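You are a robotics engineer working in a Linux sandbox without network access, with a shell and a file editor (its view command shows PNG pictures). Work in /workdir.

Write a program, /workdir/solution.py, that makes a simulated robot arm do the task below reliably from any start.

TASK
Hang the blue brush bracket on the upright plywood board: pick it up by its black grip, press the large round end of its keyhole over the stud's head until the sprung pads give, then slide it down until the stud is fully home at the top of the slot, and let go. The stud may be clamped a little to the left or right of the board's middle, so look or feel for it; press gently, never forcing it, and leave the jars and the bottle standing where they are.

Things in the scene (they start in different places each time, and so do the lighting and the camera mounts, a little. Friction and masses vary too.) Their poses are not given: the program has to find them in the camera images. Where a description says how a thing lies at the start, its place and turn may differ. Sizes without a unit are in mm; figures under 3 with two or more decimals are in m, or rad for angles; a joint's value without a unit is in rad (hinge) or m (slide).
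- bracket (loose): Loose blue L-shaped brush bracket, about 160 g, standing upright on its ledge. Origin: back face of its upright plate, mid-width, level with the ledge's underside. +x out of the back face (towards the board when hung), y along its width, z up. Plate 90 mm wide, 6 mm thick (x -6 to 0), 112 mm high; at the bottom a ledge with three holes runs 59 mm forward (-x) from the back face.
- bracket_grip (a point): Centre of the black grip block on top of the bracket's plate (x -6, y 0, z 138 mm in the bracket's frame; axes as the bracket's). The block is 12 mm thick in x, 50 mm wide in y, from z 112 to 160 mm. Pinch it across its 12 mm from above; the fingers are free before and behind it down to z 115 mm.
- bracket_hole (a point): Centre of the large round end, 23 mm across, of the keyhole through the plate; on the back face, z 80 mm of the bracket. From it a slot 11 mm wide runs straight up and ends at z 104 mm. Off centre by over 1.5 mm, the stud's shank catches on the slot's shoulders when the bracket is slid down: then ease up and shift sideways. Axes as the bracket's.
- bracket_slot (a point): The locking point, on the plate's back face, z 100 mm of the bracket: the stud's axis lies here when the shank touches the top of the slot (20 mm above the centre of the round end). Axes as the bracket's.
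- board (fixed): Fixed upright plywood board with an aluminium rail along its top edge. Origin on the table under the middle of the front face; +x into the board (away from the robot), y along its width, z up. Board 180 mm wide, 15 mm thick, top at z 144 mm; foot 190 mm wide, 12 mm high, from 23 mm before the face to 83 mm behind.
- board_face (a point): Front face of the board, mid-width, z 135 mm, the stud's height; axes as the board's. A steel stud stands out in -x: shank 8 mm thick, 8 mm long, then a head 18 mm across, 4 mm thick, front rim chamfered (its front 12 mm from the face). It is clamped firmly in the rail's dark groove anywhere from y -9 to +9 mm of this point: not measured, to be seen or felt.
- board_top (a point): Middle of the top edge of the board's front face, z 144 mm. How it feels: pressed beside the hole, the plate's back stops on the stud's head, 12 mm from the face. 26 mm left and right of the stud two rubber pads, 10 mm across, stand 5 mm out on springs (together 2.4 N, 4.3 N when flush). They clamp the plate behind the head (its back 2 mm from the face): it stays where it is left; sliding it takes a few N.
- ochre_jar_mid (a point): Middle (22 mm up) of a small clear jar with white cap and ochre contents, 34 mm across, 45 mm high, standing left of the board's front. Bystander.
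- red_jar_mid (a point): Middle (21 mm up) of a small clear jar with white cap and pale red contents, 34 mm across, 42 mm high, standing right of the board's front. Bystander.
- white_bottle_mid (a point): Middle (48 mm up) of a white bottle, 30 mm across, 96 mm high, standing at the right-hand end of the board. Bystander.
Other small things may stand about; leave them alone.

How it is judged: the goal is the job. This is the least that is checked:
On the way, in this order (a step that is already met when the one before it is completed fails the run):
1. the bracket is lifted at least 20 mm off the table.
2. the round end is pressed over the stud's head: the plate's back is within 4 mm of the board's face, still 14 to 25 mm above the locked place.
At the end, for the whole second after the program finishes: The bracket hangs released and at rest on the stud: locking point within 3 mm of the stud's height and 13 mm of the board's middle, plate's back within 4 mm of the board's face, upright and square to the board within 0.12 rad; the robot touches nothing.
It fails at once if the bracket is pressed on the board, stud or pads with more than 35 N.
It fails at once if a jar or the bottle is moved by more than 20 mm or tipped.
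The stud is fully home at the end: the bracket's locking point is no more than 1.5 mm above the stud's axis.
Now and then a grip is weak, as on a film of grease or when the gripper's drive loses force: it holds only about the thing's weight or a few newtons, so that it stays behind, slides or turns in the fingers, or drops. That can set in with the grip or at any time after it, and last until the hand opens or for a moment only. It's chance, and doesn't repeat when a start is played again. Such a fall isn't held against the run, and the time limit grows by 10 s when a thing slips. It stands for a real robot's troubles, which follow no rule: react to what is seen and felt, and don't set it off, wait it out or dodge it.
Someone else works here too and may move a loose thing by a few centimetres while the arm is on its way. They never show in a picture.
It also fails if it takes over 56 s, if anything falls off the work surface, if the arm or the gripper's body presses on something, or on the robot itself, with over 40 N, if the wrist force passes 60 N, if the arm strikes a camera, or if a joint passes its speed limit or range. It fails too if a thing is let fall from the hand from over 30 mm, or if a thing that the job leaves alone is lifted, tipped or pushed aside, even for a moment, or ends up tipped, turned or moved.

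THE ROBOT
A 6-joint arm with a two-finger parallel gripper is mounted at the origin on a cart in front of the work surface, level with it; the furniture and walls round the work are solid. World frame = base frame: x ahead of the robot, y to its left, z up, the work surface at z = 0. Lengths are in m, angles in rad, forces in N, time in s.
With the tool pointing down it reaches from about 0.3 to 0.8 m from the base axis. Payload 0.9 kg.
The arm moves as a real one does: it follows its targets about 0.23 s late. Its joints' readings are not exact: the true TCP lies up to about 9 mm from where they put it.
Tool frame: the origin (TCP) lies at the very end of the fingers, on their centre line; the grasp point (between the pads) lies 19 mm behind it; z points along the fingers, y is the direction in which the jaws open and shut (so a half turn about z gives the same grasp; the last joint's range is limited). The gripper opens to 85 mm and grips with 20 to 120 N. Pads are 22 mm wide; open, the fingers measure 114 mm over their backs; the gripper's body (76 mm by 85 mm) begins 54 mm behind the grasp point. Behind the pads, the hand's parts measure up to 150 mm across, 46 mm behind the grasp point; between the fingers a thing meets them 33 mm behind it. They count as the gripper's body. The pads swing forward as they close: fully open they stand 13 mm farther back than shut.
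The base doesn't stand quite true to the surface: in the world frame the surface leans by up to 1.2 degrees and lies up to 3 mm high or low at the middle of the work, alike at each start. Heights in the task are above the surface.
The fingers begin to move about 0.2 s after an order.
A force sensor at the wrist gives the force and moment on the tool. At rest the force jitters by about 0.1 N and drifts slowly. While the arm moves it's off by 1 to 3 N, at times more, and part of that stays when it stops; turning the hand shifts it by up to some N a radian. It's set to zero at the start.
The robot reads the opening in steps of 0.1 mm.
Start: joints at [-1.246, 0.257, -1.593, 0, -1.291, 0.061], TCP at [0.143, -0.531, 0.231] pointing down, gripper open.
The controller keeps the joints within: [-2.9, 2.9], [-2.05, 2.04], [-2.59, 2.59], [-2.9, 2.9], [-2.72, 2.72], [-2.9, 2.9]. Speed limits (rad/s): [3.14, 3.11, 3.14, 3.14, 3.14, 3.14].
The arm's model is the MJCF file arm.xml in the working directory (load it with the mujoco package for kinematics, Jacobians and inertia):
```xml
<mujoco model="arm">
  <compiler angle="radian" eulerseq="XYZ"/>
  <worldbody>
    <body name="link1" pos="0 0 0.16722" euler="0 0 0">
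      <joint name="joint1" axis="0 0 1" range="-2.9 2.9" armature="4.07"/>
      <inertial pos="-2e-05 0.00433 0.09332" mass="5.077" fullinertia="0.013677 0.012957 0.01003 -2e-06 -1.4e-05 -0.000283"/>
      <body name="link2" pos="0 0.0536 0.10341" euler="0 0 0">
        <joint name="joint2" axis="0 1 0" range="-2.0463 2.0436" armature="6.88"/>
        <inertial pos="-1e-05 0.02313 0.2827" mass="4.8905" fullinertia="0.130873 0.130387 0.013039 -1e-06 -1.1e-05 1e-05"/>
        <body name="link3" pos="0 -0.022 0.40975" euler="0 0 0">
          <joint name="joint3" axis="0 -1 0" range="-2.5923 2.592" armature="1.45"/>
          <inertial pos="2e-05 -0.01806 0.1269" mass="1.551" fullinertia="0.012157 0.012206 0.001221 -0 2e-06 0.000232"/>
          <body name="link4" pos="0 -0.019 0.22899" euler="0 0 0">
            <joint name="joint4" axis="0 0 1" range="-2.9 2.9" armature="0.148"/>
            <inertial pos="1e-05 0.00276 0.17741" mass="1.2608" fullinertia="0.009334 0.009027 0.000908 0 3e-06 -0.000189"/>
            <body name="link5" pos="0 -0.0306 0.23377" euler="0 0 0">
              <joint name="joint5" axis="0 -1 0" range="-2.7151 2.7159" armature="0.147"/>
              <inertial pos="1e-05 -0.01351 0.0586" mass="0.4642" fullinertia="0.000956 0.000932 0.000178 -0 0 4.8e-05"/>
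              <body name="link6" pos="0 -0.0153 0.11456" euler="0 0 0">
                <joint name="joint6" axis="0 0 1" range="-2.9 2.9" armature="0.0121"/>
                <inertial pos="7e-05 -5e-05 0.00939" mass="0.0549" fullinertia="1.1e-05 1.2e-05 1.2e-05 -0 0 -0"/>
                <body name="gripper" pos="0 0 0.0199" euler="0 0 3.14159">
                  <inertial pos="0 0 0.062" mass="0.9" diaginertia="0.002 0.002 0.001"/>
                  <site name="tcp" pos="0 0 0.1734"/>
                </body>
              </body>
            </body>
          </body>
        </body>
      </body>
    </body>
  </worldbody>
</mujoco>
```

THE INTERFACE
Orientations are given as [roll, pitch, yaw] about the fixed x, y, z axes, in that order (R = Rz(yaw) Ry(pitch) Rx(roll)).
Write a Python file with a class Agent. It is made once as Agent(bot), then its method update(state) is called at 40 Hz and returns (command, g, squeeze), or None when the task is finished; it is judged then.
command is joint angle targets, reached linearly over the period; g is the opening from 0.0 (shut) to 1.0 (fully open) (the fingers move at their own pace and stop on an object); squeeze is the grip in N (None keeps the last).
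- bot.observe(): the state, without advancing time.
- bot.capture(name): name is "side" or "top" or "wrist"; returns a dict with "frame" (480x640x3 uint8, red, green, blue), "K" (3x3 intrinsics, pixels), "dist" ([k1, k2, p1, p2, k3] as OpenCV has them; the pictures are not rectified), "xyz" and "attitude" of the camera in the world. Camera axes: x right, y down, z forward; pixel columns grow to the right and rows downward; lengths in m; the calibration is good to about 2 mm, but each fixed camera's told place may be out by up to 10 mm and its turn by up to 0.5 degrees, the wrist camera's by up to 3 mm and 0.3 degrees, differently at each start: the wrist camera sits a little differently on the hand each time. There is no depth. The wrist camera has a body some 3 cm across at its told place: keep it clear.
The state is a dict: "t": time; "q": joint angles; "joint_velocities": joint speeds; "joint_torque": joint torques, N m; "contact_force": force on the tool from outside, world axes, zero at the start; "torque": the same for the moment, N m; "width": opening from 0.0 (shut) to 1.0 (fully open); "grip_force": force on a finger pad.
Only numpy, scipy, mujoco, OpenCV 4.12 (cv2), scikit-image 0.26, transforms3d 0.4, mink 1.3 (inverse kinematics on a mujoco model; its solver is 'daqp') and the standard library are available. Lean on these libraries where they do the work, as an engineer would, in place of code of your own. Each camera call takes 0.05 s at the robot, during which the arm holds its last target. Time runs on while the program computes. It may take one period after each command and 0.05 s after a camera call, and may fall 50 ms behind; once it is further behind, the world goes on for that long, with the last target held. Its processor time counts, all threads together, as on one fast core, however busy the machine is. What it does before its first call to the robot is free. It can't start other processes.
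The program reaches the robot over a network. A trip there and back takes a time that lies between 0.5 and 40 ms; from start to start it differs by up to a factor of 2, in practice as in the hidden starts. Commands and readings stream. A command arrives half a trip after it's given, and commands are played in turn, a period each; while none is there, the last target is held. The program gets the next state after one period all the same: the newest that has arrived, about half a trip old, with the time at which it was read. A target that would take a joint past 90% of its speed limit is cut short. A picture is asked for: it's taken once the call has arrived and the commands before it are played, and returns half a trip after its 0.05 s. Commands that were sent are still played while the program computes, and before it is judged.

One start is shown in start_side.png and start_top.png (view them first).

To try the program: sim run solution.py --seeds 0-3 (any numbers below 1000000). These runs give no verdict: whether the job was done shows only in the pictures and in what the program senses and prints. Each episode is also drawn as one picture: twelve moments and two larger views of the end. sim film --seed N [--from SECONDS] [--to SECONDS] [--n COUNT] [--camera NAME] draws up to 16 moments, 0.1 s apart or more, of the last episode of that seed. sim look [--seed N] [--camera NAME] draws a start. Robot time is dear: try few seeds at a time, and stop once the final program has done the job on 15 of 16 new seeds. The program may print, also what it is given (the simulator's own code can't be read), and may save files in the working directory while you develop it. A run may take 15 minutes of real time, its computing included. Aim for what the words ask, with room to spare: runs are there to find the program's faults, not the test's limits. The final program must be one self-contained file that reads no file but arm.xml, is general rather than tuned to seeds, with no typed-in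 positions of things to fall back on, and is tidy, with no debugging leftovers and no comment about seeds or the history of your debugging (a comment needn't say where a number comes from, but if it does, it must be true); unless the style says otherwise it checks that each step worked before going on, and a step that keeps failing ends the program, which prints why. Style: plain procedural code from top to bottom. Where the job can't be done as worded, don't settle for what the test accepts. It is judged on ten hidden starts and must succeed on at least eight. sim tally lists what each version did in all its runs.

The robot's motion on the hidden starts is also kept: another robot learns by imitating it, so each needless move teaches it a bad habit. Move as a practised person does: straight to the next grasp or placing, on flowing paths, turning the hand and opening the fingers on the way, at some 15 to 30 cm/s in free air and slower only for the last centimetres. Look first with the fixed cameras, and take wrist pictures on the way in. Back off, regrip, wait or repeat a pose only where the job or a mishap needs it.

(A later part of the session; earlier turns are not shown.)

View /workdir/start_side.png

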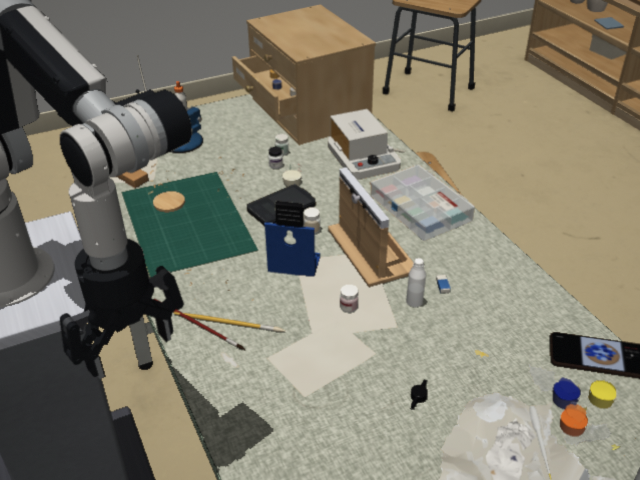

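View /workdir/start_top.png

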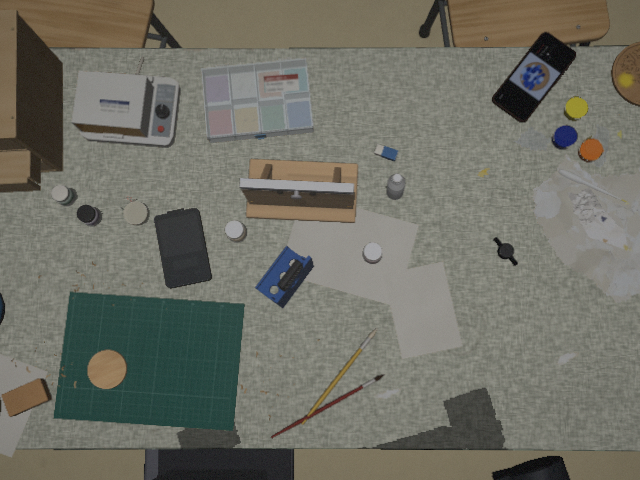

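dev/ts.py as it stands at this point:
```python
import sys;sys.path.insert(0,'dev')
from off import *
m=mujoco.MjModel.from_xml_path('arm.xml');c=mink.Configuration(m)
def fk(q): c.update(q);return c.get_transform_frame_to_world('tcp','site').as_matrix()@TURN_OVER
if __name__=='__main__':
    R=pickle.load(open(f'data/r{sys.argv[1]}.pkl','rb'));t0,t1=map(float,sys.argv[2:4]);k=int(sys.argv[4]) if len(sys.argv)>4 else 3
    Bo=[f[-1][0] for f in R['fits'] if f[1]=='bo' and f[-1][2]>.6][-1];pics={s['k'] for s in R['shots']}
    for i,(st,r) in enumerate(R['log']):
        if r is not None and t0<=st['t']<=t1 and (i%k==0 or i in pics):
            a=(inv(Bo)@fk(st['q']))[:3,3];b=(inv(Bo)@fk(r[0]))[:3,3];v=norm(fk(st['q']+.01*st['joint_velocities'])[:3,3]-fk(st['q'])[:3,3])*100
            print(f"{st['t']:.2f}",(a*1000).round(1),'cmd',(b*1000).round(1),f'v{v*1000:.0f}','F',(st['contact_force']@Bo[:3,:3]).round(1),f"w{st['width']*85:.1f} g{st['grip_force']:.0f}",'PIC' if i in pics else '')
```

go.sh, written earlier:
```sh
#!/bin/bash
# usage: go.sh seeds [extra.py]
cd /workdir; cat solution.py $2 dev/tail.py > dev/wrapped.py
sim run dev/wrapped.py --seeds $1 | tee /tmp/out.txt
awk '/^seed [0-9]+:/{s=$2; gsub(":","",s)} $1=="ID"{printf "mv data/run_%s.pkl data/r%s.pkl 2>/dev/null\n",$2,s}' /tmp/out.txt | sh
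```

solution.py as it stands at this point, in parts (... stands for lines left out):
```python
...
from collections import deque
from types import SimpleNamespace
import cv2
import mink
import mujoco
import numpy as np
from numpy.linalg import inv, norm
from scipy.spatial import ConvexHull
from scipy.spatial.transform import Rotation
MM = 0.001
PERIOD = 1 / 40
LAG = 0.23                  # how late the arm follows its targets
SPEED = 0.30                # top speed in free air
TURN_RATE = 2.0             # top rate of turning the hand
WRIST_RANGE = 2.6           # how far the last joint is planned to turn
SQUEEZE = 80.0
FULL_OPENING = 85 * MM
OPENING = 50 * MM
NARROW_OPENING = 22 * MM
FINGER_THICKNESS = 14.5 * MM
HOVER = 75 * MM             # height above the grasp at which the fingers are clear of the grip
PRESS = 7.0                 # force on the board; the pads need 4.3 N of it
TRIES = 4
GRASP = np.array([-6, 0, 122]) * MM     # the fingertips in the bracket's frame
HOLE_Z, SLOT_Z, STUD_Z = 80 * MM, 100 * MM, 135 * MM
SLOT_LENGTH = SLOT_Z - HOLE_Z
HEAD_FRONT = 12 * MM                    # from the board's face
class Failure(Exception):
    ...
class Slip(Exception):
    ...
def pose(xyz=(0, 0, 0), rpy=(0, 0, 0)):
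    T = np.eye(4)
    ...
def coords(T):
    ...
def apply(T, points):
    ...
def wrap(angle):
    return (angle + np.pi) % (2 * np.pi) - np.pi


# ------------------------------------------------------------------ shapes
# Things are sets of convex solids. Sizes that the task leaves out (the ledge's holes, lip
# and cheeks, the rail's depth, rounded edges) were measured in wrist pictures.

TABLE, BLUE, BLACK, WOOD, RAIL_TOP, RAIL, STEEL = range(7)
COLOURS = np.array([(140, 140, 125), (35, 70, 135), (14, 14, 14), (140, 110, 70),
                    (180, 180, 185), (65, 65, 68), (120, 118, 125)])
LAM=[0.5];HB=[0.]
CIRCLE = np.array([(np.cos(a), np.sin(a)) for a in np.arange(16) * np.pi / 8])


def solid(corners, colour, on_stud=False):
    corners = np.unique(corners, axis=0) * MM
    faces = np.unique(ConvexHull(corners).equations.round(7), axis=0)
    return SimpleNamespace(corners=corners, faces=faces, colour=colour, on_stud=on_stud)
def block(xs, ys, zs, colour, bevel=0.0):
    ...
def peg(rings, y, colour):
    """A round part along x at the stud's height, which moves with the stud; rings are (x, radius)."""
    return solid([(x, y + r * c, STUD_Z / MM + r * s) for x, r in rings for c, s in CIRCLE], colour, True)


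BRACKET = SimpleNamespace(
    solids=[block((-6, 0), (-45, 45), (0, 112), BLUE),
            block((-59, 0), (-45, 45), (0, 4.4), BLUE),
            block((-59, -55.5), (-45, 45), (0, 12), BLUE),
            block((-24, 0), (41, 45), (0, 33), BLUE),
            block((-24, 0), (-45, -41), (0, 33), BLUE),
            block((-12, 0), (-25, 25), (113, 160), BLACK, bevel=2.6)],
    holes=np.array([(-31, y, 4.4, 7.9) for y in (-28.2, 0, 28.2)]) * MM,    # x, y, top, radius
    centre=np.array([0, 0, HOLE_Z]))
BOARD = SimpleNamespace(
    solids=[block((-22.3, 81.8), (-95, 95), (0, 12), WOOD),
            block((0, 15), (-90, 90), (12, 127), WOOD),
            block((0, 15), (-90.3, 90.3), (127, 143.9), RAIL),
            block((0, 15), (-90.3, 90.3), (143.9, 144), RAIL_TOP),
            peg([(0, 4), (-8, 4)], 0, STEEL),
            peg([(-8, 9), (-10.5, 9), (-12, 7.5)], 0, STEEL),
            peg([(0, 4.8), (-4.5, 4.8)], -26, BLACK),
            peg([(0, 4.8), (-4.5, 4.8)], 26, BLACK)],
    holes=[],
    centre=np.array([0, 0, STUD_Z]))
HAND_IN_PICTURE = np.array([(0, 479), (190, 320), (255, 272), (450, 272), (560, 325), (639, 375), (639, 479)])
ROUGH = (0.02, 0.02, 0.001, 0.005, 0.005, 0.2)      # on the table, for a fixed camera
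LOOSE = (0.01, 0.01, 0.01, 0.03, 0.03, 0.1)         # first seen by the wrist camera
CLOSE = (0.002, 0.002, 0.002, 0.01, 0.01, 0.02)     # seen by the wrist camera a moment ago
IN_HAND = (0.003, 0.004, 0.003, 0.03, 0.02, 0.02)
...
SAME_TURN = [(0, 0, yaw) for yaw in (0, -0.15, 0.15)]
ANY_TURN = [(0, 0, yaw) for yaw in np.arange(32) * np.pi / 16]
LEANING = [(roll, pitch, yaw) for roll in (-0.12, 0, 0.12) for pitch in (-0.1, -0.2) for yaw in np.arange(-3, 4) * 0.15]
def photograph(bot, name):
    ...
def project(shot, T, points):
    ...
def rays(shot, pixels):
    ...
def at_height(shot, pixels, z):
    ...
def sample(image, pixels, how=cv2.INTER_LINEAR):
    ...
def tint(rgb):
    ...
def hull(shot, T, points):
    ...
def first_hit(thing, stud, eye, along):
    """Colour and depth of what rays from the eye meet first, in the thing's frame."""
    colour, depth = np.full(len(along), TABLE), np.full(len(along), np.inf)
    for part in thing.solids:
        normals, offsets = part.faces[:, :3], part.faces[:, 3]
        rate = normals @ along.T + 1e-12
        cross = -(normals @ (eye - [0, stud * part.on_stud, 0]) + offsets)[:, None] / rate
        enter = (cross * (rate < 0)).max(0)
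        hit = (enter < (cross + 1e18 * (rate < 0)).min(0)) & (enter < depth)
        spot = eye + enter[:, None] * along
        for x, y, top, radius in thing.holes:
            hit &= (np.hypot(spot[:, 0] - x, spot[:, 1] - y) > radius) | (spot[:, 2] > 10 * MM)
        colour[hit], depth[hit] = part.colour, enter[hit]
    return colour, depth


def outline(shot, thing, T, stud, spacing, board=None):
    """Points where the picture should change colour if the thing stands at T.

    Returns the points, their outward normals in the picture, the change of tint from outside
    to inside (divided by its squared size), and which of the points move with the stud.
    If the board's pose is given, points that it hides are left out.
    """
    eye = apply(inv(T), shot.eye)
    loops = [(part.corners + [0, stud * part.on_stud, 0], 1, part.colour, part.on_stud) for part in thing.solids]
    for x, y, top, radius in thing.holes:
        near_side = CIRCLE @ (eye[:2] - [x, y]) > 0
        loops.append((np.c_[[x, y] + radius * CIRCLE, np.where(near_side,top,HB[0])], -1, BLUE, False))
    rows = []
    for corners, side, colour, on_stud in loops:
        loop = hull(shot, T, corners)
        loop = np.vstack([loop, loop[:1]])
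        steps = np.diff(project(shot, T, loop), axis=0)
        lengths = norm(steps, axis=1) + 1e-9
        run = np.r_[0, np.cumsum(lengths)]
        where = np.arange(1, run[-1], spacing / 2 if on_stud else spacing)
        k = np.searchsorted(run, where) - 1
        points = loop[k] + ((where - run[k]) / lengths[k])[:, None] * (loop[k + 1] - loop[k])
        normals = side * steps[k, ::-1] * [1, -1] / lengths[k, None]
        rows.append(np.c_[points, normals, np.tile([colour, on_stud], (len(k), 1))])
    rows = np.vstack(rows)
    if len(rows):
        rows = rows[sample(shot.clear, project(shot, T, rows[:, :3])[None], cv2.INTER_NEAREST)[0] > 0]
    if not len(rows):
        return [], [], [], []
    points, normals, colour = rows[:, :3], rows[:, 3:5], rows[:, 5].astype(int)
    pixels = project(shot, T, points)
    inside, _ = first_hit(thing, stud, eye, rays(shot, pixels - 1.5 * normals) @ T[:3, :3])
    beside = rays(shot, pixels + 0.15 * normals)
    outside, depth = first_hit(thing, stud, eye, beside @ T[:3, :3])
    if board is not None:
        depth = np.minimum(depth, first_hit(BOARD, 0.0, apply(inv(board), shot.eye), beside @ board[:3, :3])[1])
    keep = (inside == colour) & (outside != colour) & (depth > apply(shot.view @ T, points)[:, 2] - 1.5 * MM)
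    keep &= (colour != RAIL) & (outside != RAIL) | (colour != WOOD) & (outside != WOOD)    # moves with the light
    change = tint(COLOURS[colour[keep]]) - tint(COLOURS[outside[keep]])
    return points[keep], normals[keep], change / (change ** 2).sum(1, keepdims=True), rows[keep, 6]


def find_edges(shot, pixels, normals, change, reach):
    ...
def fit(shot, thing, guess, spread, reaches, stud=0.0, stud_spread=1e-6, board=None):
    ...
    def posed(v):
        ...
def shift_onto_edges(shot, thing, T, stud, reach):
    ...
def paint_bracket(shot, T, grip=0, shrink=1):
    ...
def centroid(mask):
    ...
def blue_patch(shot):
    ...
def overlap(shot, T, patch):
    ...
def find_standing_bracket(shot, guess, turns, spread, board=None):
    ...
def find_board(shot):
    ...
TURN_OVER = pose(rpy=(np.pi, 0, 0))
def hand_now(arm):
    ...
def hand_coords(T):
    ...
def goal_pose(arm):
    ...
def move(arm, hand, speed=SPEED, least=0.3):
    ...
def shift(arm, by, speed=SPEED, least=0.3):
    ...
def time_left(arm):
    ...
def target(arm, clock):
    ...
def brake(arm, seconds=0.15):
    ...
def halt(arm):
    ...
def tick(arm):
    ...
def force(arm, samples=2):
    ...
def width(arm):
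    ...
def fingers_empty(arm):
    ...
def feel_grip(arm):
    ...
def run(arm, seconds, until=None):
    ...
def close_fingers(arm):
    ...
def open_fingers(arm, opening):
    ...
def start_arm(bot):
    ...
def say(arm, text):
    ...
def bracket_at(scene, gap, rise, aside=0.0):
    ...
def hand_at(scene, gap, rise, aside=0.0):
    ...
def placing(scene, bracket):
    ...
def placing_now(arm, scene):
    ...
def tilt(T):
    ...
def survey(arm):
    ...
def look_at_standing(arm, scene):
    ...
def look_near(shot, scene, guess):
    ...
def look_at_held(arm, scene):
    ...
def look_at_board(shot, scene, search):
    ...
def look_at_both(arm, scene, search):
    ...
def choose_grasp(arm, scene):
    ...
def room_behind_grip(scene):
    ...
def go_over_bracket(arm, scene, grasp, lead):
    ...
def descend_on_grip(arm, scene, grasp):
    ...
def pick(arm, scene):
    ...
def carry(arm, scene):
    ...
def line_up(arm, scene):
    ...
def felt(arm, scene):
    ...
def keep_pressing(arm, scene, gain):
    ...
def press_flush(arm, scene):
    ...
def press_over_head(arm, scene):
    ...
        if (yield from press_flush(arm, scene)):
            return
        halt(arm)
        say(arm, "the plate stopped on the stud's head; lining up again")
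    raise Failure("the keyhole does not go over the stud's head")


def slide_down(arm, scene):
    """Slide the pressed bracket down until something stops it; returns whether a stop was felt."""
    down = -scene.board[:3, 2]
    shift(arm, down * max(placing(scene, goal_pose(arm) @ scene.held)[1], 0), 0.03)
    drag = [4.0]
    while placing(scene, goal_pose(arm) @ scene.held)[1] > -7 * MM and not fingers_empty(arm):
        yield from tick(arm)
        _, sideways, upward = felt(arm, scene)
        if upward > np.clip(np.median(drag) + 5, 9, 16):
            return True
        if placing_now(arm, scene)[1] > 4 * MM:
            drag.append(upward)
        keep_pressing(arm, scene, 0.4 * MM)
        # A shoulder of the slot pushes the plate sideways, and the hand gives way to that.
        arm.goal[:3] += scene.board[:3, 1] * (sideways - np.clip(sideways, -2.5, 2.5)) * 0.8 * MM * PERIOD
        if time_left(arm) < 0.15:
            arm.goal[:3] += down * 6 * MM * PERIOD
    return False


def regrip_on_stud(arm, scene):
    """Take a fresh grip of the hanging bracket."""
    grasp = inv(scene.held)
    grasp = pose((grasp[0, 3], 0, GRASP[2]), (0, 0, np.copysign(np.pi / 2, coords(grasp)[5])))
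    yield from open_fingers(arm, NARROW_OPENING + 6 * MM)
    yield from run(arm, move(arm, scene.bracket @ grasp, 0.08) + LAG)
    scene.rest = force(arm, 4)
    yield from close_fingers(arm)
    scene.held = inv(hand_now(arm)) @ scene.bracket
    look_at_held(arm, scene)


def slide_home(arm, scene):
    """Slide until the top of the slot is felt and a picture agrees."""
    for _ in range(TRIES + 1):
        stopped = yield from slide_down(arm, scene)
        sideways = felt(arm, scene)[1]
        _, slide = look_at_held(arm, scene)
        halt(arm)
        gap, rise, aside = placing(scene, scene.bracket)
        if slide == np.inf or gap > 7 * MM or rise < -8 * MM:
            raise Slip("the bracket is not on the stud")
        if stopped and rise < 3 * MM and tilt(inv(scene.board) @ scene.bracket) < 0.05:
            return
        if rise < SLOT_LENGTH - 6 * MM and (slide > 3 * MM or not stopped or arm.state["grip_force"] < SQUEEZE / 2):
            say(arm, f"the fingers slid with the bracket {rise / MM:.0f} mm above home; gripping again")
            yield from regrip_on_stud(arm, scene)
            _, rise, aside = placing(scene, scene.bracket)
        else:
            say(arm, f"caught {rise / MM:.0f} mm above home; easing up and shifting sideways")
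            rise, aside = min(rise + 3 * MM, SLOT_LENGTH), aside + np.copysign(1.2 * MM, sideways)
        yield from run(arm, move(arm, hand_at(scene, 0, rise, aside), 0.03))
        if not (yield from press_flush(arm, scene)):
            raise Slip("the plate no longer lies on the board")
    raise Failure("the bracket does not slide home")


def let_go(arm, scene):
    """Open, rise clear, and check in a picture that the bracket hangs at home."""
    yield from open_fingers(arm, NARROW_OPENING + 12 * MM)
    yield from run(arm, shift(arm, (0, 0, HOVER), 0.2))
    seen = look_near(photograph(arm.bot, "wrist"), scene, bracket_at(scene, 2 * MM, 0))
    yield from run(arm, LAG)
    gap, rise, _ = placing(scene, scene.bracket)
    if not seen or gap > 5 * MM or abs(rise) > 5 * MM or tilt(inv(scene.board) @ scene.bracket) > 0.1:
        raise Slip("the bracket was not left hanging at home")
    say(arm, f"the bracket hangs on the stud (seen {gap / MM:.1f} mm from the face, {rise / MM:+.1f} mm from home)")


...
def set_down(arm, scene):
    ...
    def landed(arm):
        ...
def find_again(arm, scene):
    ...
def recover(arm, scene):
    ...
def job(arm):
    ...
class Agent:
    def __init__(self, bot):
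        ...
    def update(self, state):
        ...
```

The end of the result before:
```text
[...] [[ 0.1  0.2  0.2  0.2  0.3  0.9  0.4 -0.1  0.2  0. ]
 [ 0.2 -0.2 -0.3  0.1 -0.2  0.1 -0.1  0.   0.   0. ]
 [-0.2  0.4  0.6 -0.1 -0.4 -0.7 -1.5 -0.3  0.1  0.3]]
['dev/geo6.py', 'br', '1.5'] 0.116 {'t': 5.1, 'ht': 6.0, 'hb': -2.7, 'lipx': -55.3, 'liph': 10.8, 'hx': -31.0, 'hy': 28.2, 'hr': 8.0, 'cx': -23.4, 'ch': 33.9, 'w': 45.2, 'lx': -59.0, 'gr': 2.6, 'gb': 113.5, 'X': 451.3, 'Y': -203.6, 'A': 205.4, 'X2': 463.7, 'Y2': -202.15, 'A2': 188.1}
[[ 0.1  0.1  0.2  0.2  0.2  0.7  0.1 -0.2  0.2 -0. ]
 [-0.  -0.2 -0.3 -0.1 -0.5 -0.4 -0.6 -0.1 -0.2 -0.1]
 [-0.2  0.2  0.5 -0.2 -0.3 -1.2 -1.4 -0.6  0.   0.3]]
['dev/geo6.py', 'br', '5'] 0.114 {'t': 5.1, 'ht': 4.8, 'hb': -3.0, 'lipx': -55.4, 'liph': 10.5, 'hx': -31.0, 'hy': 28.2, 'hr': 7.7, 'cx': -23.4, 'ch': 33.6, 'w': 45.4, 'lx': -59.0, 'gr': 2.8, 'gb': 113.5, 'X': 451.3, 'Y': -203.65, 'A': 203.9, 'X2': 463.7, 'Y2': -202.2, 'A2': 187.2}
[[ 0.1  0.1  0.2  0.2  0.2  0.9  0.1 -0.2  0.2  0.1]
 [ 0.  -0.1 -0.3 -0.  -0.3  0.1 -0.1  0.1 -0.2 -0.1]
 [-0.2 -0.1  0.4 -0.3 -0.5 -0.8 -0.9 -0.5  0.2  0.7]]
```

```bash
cd /workdir; python - <<'E'
s=open('solution.py').read()
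s=s.replace("np.where(near_side,top,HB[0])]","top * near_side]").replace("LAM=[0.5];HB=[0.]\n","").replace("spot[:, 2] > 10 * MM","spot[:, 2] > top + MM").replace("LAM[0]","0.8")
s=s.replace("(0, 4.4), BLUE","(0, 6), BLUE").replace("(-45, 45), (0, 12), BLUE","(-45, 45), (0, 11), BLUE").replace("block((-24, 0)","block((-23, 0)").replace("(0, 33), BLUE","(0, 34), BLUE").replace("(113, 160), BLACK","(113.5, 160), BLACK")
s=s.replace("(-31, y, 4.4, 7.9) for y in (-28.2, 0, 28.2)","(-31, y, 6, 8) for y in (-28, 0, 28)").replace("(-22.3, 81.8)","(-22.2, 81.7)")
a=s.index("def slide_down");b=s.index("def regrip_on_stud")
s=s[:a]+'''def slide_down(arm, scene):
    """Slide the pressed bracket down until something stops it; returns whether a stop was felt."""
    drag, rises = [4.0], deque(maxlen=5)
    for _ in range(round(6.0 / PERIOD)):
        yield from tick(arm)
        _, sideways, upward = felt(arm, scene)
        rise = placing_now(arm, scene)[1]
        rises.append(rise)
        stalled = len(rises) == rises.maxlen and rises[0] - rise < 0.4 * MM
        if upward > (np.clip(np.median(drag) + 5, 10, 16) if stalled else 22):
            return True
        if rise < -5 * MM or fingers_empty(arm):
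            break
        if not stalled:
            drag.append(upward)
        keep_pressing(arm, scene, 0.4 * MM)
        # A shoulder of the slot pushes the plate sideways, and the hand gives way to that.
        give = (sideways - np.clip(sideways, -2.5, 2.5)) * 0.8 * MM
        arm.goal[:3] += scene.board[:3, :3] @ [0, give, -np.clip(2 * rise, 12 * MM, 30 * MM)] * PERIOD
    return False


'''+s[b:]
a=s.index("def slide_home");b=s.index("def let_go")
s=s[:a]+'''def slide_home(arm, scene):
    """Slide until the top of the slot is felt and a picture agrees."""
    for _ in range(TRIES + 1):
        stopped = yield from slide_down(arm, scene)
        sideways = felt(arm, scene)[1]
        halt(arm)
        yield from tick(arm)
        _, slide = look_at_held(arm, scene)
        gap, rise, aside = placing(scene, scene.bracket)
        if slide == np.inf or gap > 7 * MM or rise < -8 * MM:
            raise Slip("the bracket is not on the stud")
        firm = stopped and slide < 4 * MM
        if firm and rise < 5 * MM:
            return
        # Only a bracket that is well behind the head may be let go for a fresh grip.
        if rise < SLOT_LENGTH - 6 * MM and (not firm or arm.state["grip_force"] < SQUEEZE / 2):
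            say(arm, f"the fingers slid with the bracket {rise / MM:.0f} mm above home; gripping again")
            yield from regrip_on_stud(arm, scene)
            _, rise, aside = placing(scene, scene.bracket)
        else:
            say(arm, f"caught {rise / MM:.0f} mm above home; easing up and shifting sideways")
            rise, aside = min(rise + 4 * MM, SLOT_LENGTH), aside + np.copysign(1.2 * MM, sideways)
        yield from run(arm, move(arm, hand_at(scene, 0, rise, aside), 0.03) + LAG)
        if not (yield from press_flush(arm, scene)):
            raise Slip("the plate no longer lies on the board")
    raise Failure("the bracket does not slide home")


'''+s[b:]
open('solution.py','w').write(s)
E
dev/go.sh 1-6
```

```text
seed 1: ran (11.21 s)
  peaks (forces smoothed over 0.04 s; joint_speed as a share of its limit): {'wrist_N': 21.13, 'joint_speed': 0.56}
  printed:
      3.4 s     .pick -> None fk [158.  -29.8 -18.6] held [  -5.6    0.5  122.9   -1.2   -1.  1571.1]
      5.2 s     .carry -> None fk [107.2  26.   13.4] held [  -2.8    0.3  123.3   -0.3   -0.9 1569.7]
      7.4 s     .press_flush -> True fk [ 0.8 19.9 -0.4] held [  -3.     0.1  123.8   -1.5   -2.4 1568.7] F [-6.2 -1.9  2.1]
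      8.6 s     .slide_down -> True fk [ 0.7  1.3 -0.1] held [  -3.     0.1  123.8   -1.5   -2.4 1568.7] F [-13.4   0.6  14.7]
      9.9 s  the bracket hangs on the stud (seen 3.1 mm from the face, +1.0 mm from home)
    ID 15833 found 1br0.92 1bo0.92 2br0.99 3br0.97 4br0.98 5br0.95 6br0.92 6bo0.86 7br0.97 7bo0.93 8br0.93 9br0.97
seed 2: ran (12.04 s)
  peaks (forces smoothed over 0.04 s; joint_speed as a share of its limit): {'wrist_N': 19.56, 'joint_speed': 0.5}; upsets: ['bracket was moved 19 mm at 2.3 s']
  printed:
      2.4 s  the bracket is not where it was seen; reaching again
      4.4 s     .pick -> None fk [ 88.5 -34.  -19.2] held [   -5.6     0.2   122.8     1.      1.1 -1571.3]
      5.6 s     .carry -> None fk [ 78.2  28.8 -11.5] held [   -6.5     0.2   121.3     7.5    -1.1 -1572.6]
      8.0 s     .press_flush -> True fk [ 0.2 19.9 -0. ] held [   -6.6     0.4   120.7     5.4    -2.  -1572.7] F [-6.2 -0.1  2.7]
      9.4 s     .slide_down -> True fk [ 0.2 -2.2 -0.2] held [   -6.6     0.4   120.7     5.4    -2.  -1572.7] F [-12.1   0.8  13.9]
     10.7 s  the bracket hangs on the stud (seen 2.5 mm from the face, -1.4 mm from home)
    ID 91399 found 1br0.99 1bo0.96 2br0.98 3br0.99 4br0.96 5br0.85 6br0.99 7br0.95 8br0.95 8bo0.90 9br0.94 9bo0.95 10br0.95 10bo0.95 11br0.98 12br0.96
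seed 3: ran (14.62 s)
  peaks (forces smoothed over 0.04 s; joint_speed as a share of its limit): {'wrist_N': 36.74, 'joint_speed': 0.46}; upsets: ['bracket was moved 25 mm at 1.4 s']
  printed:
      3.5 s     .pick -> None fk [162.4 -31.6 178. ] held [   -6.3    -0.3   122.9    -0.4    -0.7 -1571.7]
      5.0 s  the grip has fallen to 25 N; picking it up afresh
      6.2 s     .set_down -> None fk [ 54.6 -23.8  -0.3] held [   -7.     -0.1   123.2     1.8    -4.4 -1570.9]
    ID 88744 found 1br0.99 1bo0.95 2br0.97 3br0.99 4br1.00 5br0.93 6br0.92
      6.6 s     .recover -> None fk [ 53.8 -24.9  -0.3] held [   -7.     -0.1   123.2     1.8    -4.4 -1570.9]
      7.6 s     .pick -> None fk [ 55.2 -31.7  -0.2] held [   -5.9    -0.1   122.4     0.3     0.2 -1570.4]
      8.5 s     .carry -> None fk [57.9 24.8 -8.5] held [   -6.6    -0.    122.3     3.      0.2 -1576.3]
     10.4 s     .press_flush -> True fk [ 0.6 19.9  0.2] held [   -6.7    -0.    122.5     3.      1.6 -1574.7] F [-6.4 -0.3 -1.2]
     12.0 s     .slide_down -> True fk [ 0.6 -3.7  0.3] held [   -6.7    -0.    122.5     3.      1.6 -1574.7] F [-11.4   1.3  10.3]
     13.3 s  the bracket hangs on the stud (seen 2.3 mm from the face, -0.9 mm from home)
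    ID 88744 found 1br0.99 1bo0.95 2br0.97 3br0.99 4br1.00 5br0.93 6br0.92 7br0.99 8br0.99 9br1.00 10br0.93 10bo0.90 11br0.93 11bo0.88 12br0.92 12bo0.95 13br0.96 14br0.95
seed 4: ran (10.88 s)
  peaks (forces smoothed over 0.04 s; joint_speed as a share of its limit): {'wrist_N': 20.74, 'joint_speed': 0.31}
  printed:
      3.7 s     .pick -> None fk [ 96.8 -33.8  49.2] held [   -5.9    -0.3   122.9     0.6    -0.9 -1571.8]
      4.7 s     .carry -> None fk [98.9 30.1 13.4] held [   -7.1    -0.2   123.1     4.9    -0.9 -1572.4]
      6.8 s     .press_flush -> True fk [ 0.1 19.7  0.1] held [   -7.     -0.4   123.7     5.6    -1.8 -1572.5] F [-6.2  1.   2.6]
      8.3 s     .slide_down -> True fk [ 0.1 -2.3 -0. ] held [   -7.     -0.4   123.7     5.6    -1.8 -1572.5] F [-12.3   1.6  14.4]
      9.6 s  the bracket hangs on the stud (seen 2.3 mm from the face, -2.0 mm from home)
    ID 25786 found 1br1.00 1bo0.95 2br0.96 3br0.98 4br0.95 5br0.91 5bo0.95 6br0.88 6bo0.92 7br0.90 7bo0.91 8br0.91 9br0.87
seed 5: ran (11.29 s)
  peaks (forces smoothed over 0.04 s; joint_speed as a share of its limit): {'wrist_N': 20.56, 'joint_speed': 0.41}
  printed:
      3.6 s     .pick -> None fk [115.  -34.5  -3. ] held [   -5.6    -0.    122.8     1.      0.3 -1571.1]
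      4.7 s     .carry -> None fk [104.6  29.3  -5.9] held [   -6.2     0.1   121.9     4.     -0.6 -1569.8]
      7.2 s     .press_flush -> True fk [ 0.2 19.9 -0.1] held [   -6.2     0.1   122.2     4.6    -0.4 -1568.8] F [-6.1 -0.4  3. ]
      8.7 s     .slide_down -> True fk [ 0.2 -2.9  0.2] held [   -6.2     0.1   122.2     4.6    -0.4 -1568.8] F [-11.9   0.9  14.7]
     10.0 s  the bracket hangs on the stud (seen 2.3 mm from the face, -1.8 mm from home)
    ID 4269 found 1br1.00 1bo0.93 2br0.97 3br1.00 4br0.99 5br0.89 6br0.89 6bo0.92 7br0.89 7bo0.96 8br0.90 8bo0.96 9br0.99 10br0.93
seed 6: ran (11.0 s)
  peaks (forces smoothed over 0.04 s; joint_speed as a share of its limit): {'wrist_N': 18.96, 'joint_speed': 0.5}
  printed:
      3.4 s     .pick -> None fk [ 99.5 -30.9  30.4] held [   -6.2    -0.3   122.8     0.7    -0.7 -1573. ]
      4.8 s     .carry -> None fk [87.8 31.2  4.1] held [   -6.     -0.4   122.9     2.7     1.9 -1572.1]
      6.8 s     .press_flush -> True fk [ 0.5 19.5  0.4] held [   -6.     -0.4   123.      3.2     2.1 -1573.2] F [-6.  -0.4 -1.6]
      8.4 s     .slide_down -> True fk [ 0.5 -3.6  0.2] held [   -6.     -0.4   123.      3.2     2.1 -1573.2] F [-12.2   0.4  12. ]
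      9.7 s  the bracket hangs on the stud (seen 2.5 mm from the face, -2.8 mm from home)
    ID 55431 found 1br0.87 1bo0.87 2br1.00 3br0.98 4br1.00 5br0.92 5bo0.92 6br0.93 6bo0.93 7br0.92 7bo0.95 8br0.96 9br0.92
seed 1 drawn, picture: /workdir/pics/film_28_1.png
seed 2 drawn, picture: /workdir/pics/film_28_2.png
seed 3 drawn, picture: /workdir/pics/film_28_3.png
seed 4 drawn, picture: /workdir/pics/film_28_4.png
seed 5 drawn, picture: /workdir/pics/film_28_5.png
seed 6 drawn, picture: /workdir/pics/film_28_6.png
6 run
```

```bash
cd /workdir; python dev/ts.py 3 4.7 7.8 2; cat > dev/zan.py <<'E'
import sys;sys.path.insert(0,'dev')
from ts import *
for s in sys.argv[1:]:
    R=pickle.load(open(f'data/r{s}.pkl','rb'));L=R['log']
    g=np.array([st['grip_force'] for st,r in L]);op=np.array([r[1] if r else 1 for st,r in L])
    closes=np.where((op[1:]==0)&(op[:-1]>0))[0]+1;opens=np.where((op[1:]>0)&(op[:-1]==0))[0]+1
    kc=closes[-1];kg=kc+np.argmax(g[kc:]>64);ko=opens[-1]
    Hg=fk(L[kg][0]['q']);Hh=fk(L[ko+6][0]['q']);Hh0=fk(L[ko-1][0]['q'])
    bo=[(f[0],f[-1][0],f[-1][1]) for f in R['fits'] if f[1]=='bo' and f[-1][2]>.6];B=bo[-1][1]
    d=Hh[:3,3]-Hg[:3,3];n=B[:3,2]
    print(s,'yaw %.2f'%coords(Hh)[5],'d',(d*1000).round(1),'dz-35: raw %.1f alongboard %.1f (loaded %.1f)'%(d[2]*1000-35,d@n*1000-35,(Hh0-Hg)[:3,3]@n*1000-35),'n',(n[:2]*1000).round(1),'Fz@grasp %.1f'%(L[kg][0]['contact_force'][2]-L[kc][0]['contact_force'][2]))
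    st=[(f[0],f[-1][0]) for f in R['fits'] if f[1]=='br' and f[0]>1 and R['shots'][f[0]]['k']<=kc]
    print('   standing z rel board',[(i,round((inv(B)@T)[2,3]*1000,1)) for i,T in st][-3:],' n_br',(st[-1][1][:2,2]*1000).round(1))
    print('   stud pos rel last',[(i,(apply(inv(B)@T,np.array([0,y,.135]))*1000-[0,0,135]).round(1).tolist()) for i,T,y in bo[1:]],'top stud %.1f'%(bo[0][2]*1000))
E
python dev/zan.py 1 2 3 4 5 6
```

```text
4.73 [-168.    80.5  186.2] cmd [-165.1   20.5  181.1] v218 F [-0.2  1.1 -3.6] w11.1 g78 
4.78 [-168.    69.4  186. ] cmd [-159.7   10.9  180.5] v223 F [-1.  -1.  -2.5] w11.1 g78 
4.83 [-167.3   58.5  185.7] cmd [-153.     2.4  179.9] v219 F [-1.3  1.9 -4.4] w11.1 g78 
4.88 [-165.7   47.7  185.5] cmd [-145.1   -4.9  179.3] v218 F [-0.8  1.9 -3. ] w11.1 g78 
4.93 [-163.1   37.2  185.2] cmd [-136.3  -10.8  178.6] v214 F [-1.1  0.4 -3.7] w11.1 g78 
4.98 [-159.4   27.3  184.8] cmd [-126.8  -15.3  178. ] v211 F [-1.  -0.2 -3.1] w11.1 g78 
5.03 [-154.5   18.2  184.3] cmd [-116.4  -18.2  177.5] v206 F [-0.1 -0.3 -4.1] w11.7 g25 PIC
5.14 [-141.2    1.8  182.8] cmd [-102.9  -20.2  176.9] v172 F [ 0.7 -1.2 -2.6] w10.8 g82 
5.19 [-135.3   -3.5  182. ] cmd [-89.4 -21.  176.4] v151 F [-0.6 -0.4 -1.6] w10.8 g82 
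5.24 [-128.8   -7.9  181.5] cmd [-78.9 -20.6 175.6] v166 F [ 0.4 -1.7 -1.2] w10.8 g82 
5.29 [-121.4  -12.5  181.4] cmd [-70.6 -20.1 174.2] v185 F [ 0.  -1.2 -3.4] w10.8 g82 
5.34 [-112.6  -16.1  181.2] cmd [-66.3 -19.9 172.2] v194 F [-0.4 -1.  -1.9] w10.8 g82 
5.39 [-103.3  -18.4  180.5] cmd [-66.  -19.8 169.7] v188 F [ 0.5 -0.6 -1.5] w10.8 g82 
5.44 [-94.4 -19.7 179.3] cmd [-66.  -19.7 166.6] v169 F [ 1.  -0.9 -1.2] w10.8 g82 
5.49 [-86.9 -20.3 177.6] cmd [-66.1 -19.7 163.1] v138 F [ 1.4 -0.9 -3. ] w10.8 g82 
5.54 [-81.1 -20.5 175.6] cmd [-66.1 -19.6 159.3] v110 F [ 1.6 -0.5 -3.5] w10.8 g82 
5.59 [-76.9 -20.4 173.2] cmd [-66.2 -19.5 155.1] v84 F [ 1.  -0.5 -2.6] w10.8 g82 
5.64 [-74.4 -20.  170.5] cmd [-66.2 -19.5 150.7] v71 F [ 0.9 -1.  -2. ] w10.8 g82 
5.69 [-72.7 -19.6 167.3] cmd [-66.3 -19.4 146.3] v78 F [-0.1  0.  -1.7] w10.8 g82 
5.74 [-70.9 -19.6 163.8] cmd [-66.4 -19.3 141.8] v79 F [ 0.   0.  -1.8] w10.8 g82 
5.79 [-69.4 -19.8 160.3] cmd [-66.4 -19.2 137.4] v75 F [ 0.3 -0.4 -2.9] w10.8 g82 
5.84 [-67.8 -20.2 157. ] cmd [-66.5 -19.2 133.2] v72 F [-0.7 -0.9 -2.6] w10.8 g82 
5.89 [-66.3 -20.7 153.7] cmd [-66.5 -19.1 129.2] v77 F [-0.1  0.3 -1.7] w10.8 g82 
5.94 [-65.7 -20.8 149.6] cmd [-66.6 -19.  125.7] v89 F [ 0.9  0.1 -2.1] w10.8 g82 
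5.99 [-65.8 -20.6 145. ] cmd [-66.6 -19.  122.6] v94 F [-0.5 -0.1 -2.4] w10.8 g82 
6.04 [-66.  -20.2 140.4] cmd [-66.7 -18.9 120. ] v91 F [-0.2 -1.1 -1.8] w10.8 g82 
6.09 [-66.2 -19.8 136. ] cmd [-66.7 -18.9 118. ] v84 F [ 0.  -0.6 -2.5] w10.8 g82 
6.14 [-66.3 -19.6 132. ] cmd [-66.7 -18.9 116.5] v77 F [ 0.1 -1.2 -2.5] w10.8 g82 
6.19 [-66.4 -19.4 128.5] cmd [-66.7 -18.9 115.8] v67 F [ 0.4 -0.9 -2.3] w10.8 g82 
6.24 [-66.  -19.3 127.8] cmd [-66.2 -19.4 127.8] v8 F [-3.1  6.2 36.7] w10.8 g88 
6.29 [-65.6 -19.3 127.8] cmd [-66.2 -19.4 127.8] v3 F [-4.   5.  36.3] w10.8 g87 
6.34 [-65.6 -19.3 127.7] cmd [-66.2 -19.4 127.8] v1 F [-4.1  4.6 36.2] w10.8 g87 
6.39 [-65.6 -19.3 127.8] cmd [-66.2 -19.4 127.8] v2 F [-4.3  4.8 35.4] w10.8 g87 
6.44 [-65.5 -19.3 127.7] cmd [-66.2 -19.4 127.8] v17 F [-1.9 -0.1 22.7] w11.4 g46 
6.49 [-65.5 -19.3 126.8] cmd [-66.2 -19.4 127.8] v11 F [ 0.5 -0.9  0.8] w18.0 g0 
6.54 [-65.5 -19.3 126.7] cmd [-66.2 -19.4 127.8] v5 F [ 0.2 -0.3  0.4] w25.3 g0 
6.59 [-65.5 -19.3 126.7] cmd [-66.2 -19.4 127.8] v3 F [ 0.5 -0.3  0.5] w32.8 g0 
6.64 [-65.5 -19.3 126.7] cmd [-66.2 -19.3 127.7] v1 F [ 0.2 -0.1  0.4] w40.2 g0 PIC
6.76 [-65.6 -19.2 126.7] cmd [-66.2 -19.3 126.5] v7 F [0.5 0.  0.1] w50.0 g0 
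6.81 [-65.8 -19.1 126.7] cmd [-66.1 -19.1 124.5] v2 F [ 0.  -0.1 -0. ] w50.0 g0 
6.83 [-65.8 -19.1 126.7] cmd [-66.1 -19.  123.3] v1 F [-0.3 -0.3 -0.1] w50.0 g0 PIC
6.92 [-65.8 -19.1 126.7] cmd [-66.1 -18.9 122.2] v6 F [ 0.1 -0.5 -0. ] w50.0 g0 
6.97 [-66.2 -18.8 126.3] cmd [-66.  -18.7 120.1] v14 F [-0.  -0.3 -0.1] w50.0 g0 
7.03 [-66.3 -18.7 125.5] cmd [-66.  -18.6 118.9] v19 F [ 0.3 -1.2 -0.4] w50.0 g0 
7.08 [-66.2 -18.7 124.4] cmd [-66.  -18.6 118.7] v21 F [ 0.2 -1.  -0.1] w50.0 g0 PIC
7.18 [-66.2 -18.7 122.3] cmd [-66.  -18.6 118.7] v17 F [ 0.2 -0.3 -0.5] w50.0 g0 
7.23 [-66.2 -18.6 121.5] cmd [-66.  -18.6 118.7] v12 F [ 0.8 -0.7 -0.7] w50.0 g0 
7.28 [-66.1 -18.6 121. ] cmd [-66.  -18.6 118.7] v10 F [ 0.4 -0.9 -0.5] w50.0 g0 
7.33 [-66.  -18.6 120.6] cmd [-66.  -18.6 118.7] v8 F [-0.4 -0.7 -0.3] w50.0 g0 
7.38 [-65.9 -18.6 120.3] cmd [-66.  -18.6 118.7] v8 F [-0.1 -0.6 -0.6] w46.5 g0 
7.43 [-65.9 -18.6 119.9] cmd [-66.  -18.6 118.7] v8 F [ 0.1 -0.5 -0.9] w39.2 g0 
7.48 [-66.  -18.6 119.5] cmd [-66.  -18.6 118.7] v7 F [ 0.  -0.6 -0.8] w31.9 g0 
7.53 [-66.  -18.6 119.3] cmd [-66.  -18.6 118.7] v3 F [ 0.5 -0.7 -0.8] w24.3 g0 
7.58 [-66.  -18.6 119.1] cmd [-66.  -18.6 118.7] v5 F [ 0.3 -0.9 -0.7] w16.8 g0 
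7.63 [-65.9 -18.7 119.2] cmd [-66.  -18.6 119.1] v5 F [ 0.6 -1.1  0.9] w11.1 g79 
7.68 [-65.9 -18.8 119.1] cmd [-65.9 -18.7 122.2] v1 F [-0.  -0.1  5.5] w11.1 g79 
7.73 [-65.9 -18.8 119.1] cmd [-65.9 -18.8 128.1] v3 F [ 0.2 -0.7  5.5] w11.1 g79 
7.78 [-65.9 -18.8 119.1] cmd [-65.8 -18.9 136.3] v1 F [ 0.2 -0.7  5.3] w11.1 g79 
1 yaw 1.70 d [161.5  18.8  35.9] dz-35: raw 0.9 alongboard -0.6 (loaded -0.5) n [-10.7  11.4] Fz@grasp 12.1
   standing z rel board [(2, np.float64(1.6)), (3, np.float64(2.0)), (4, np.float64(2.8))]  n_br [-12.6  11.9]
   stud pos rel last [(6, [1.7, -5.0, -0.8]), (7, [0.0, -4.5, -0.0])] top stud -3.3
2 yaw -1.83 d [83.1 -3.1 35.4] dz-35: raw 0.4 alongboard -0.4 (loaded -0.3) n [-9.  15.7] Fz@grasp 2.6
   standing z rel board [(4, np.float64(-2.3)), (5, np.float64(-5.3)), (6, np.float64(-4.0))]  n_br [-1.6  9.1]
   stud pos rel last [(8, [2.9, 3.5, -2.8]), (9, [0.3, 2.3, 0.4]), (10, [0.0, 2.3, 0.0])] top stud 1.8
3 yaw -1.61 d [58.6 10.3 35.1] dz-35: raw 0.1 alongboard -0.5 (loaded -0.4) n [-13.  18.] Fz@grasp 1.0
   standing z rel board [(7, np.float64(-3.2)), (8, np.float64(-3.4)), (9, np.float64(-3.3))]  n_br [-6.2 17.2]
   stud pos rel last [(10, [0.4, -6.8, -0.5]), (11, [0.3, -7.1, -0.4]), (12, [0.0, -7.3, 0.0])] top stud -6.0
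4 yaw -1.83 d [ 93.7 -69.7  36.1] dz-35: raw 1.1 alongboard -1.3 (loaded -1.2) n [-11.7  18.3] Fz@grasp 2.8
   standing z rel board [(2, np.float64(-0.5)), (3, np.float64(-0.2)), (4, np.float64(-0.2))]  n_br [-10.3  12.8]
   stud pos rel last [(5, [0.8, 2.3, -0.7]), (6, [1.2, 2.3, -1.3]), (7, [-0.0, 1.7, 0.0])] top stud 2.6
5 yaw -1.74 d [117.7 -16.1  35.9] dz-35: raw 0.9 alongboard -0.9 (loaded -0.9) n [-13.   18.6] Fz@grasp 14.5
   standing z rel board [(2, np.float64(-5.6)), (3, np.float64(-3.2)), (4, np.float64(-2.6))]  n_br [-4.5 15. ]
   stud pos rel last [(6, [1.9, -7.5, -2.5]), (7, [0.0, -8.3, 0.1]), (8, [-0.0, -8.2, 0.0])] top stud -7.5
6 yaw -1.70 d [ 97.  -29.9  35.8] dz-35: raw 0.8 alongboard -1.0 (loaded -0.9) n [-12.8  17.4] Fz@grasp 2.0
   standing z rel board [(2, np.float64(-2.2)), (3, np.float64(-2.7)), (4, np.float64(-2.5))]  n_br [-10.1  17.7]
   stud pos rel last [(5, [-0.9, 7.9, -0.0]), (6, [0.4, 9.1, -0.9]), (7, [0.0, 8.8, 0.0])] top stud 9.3
```

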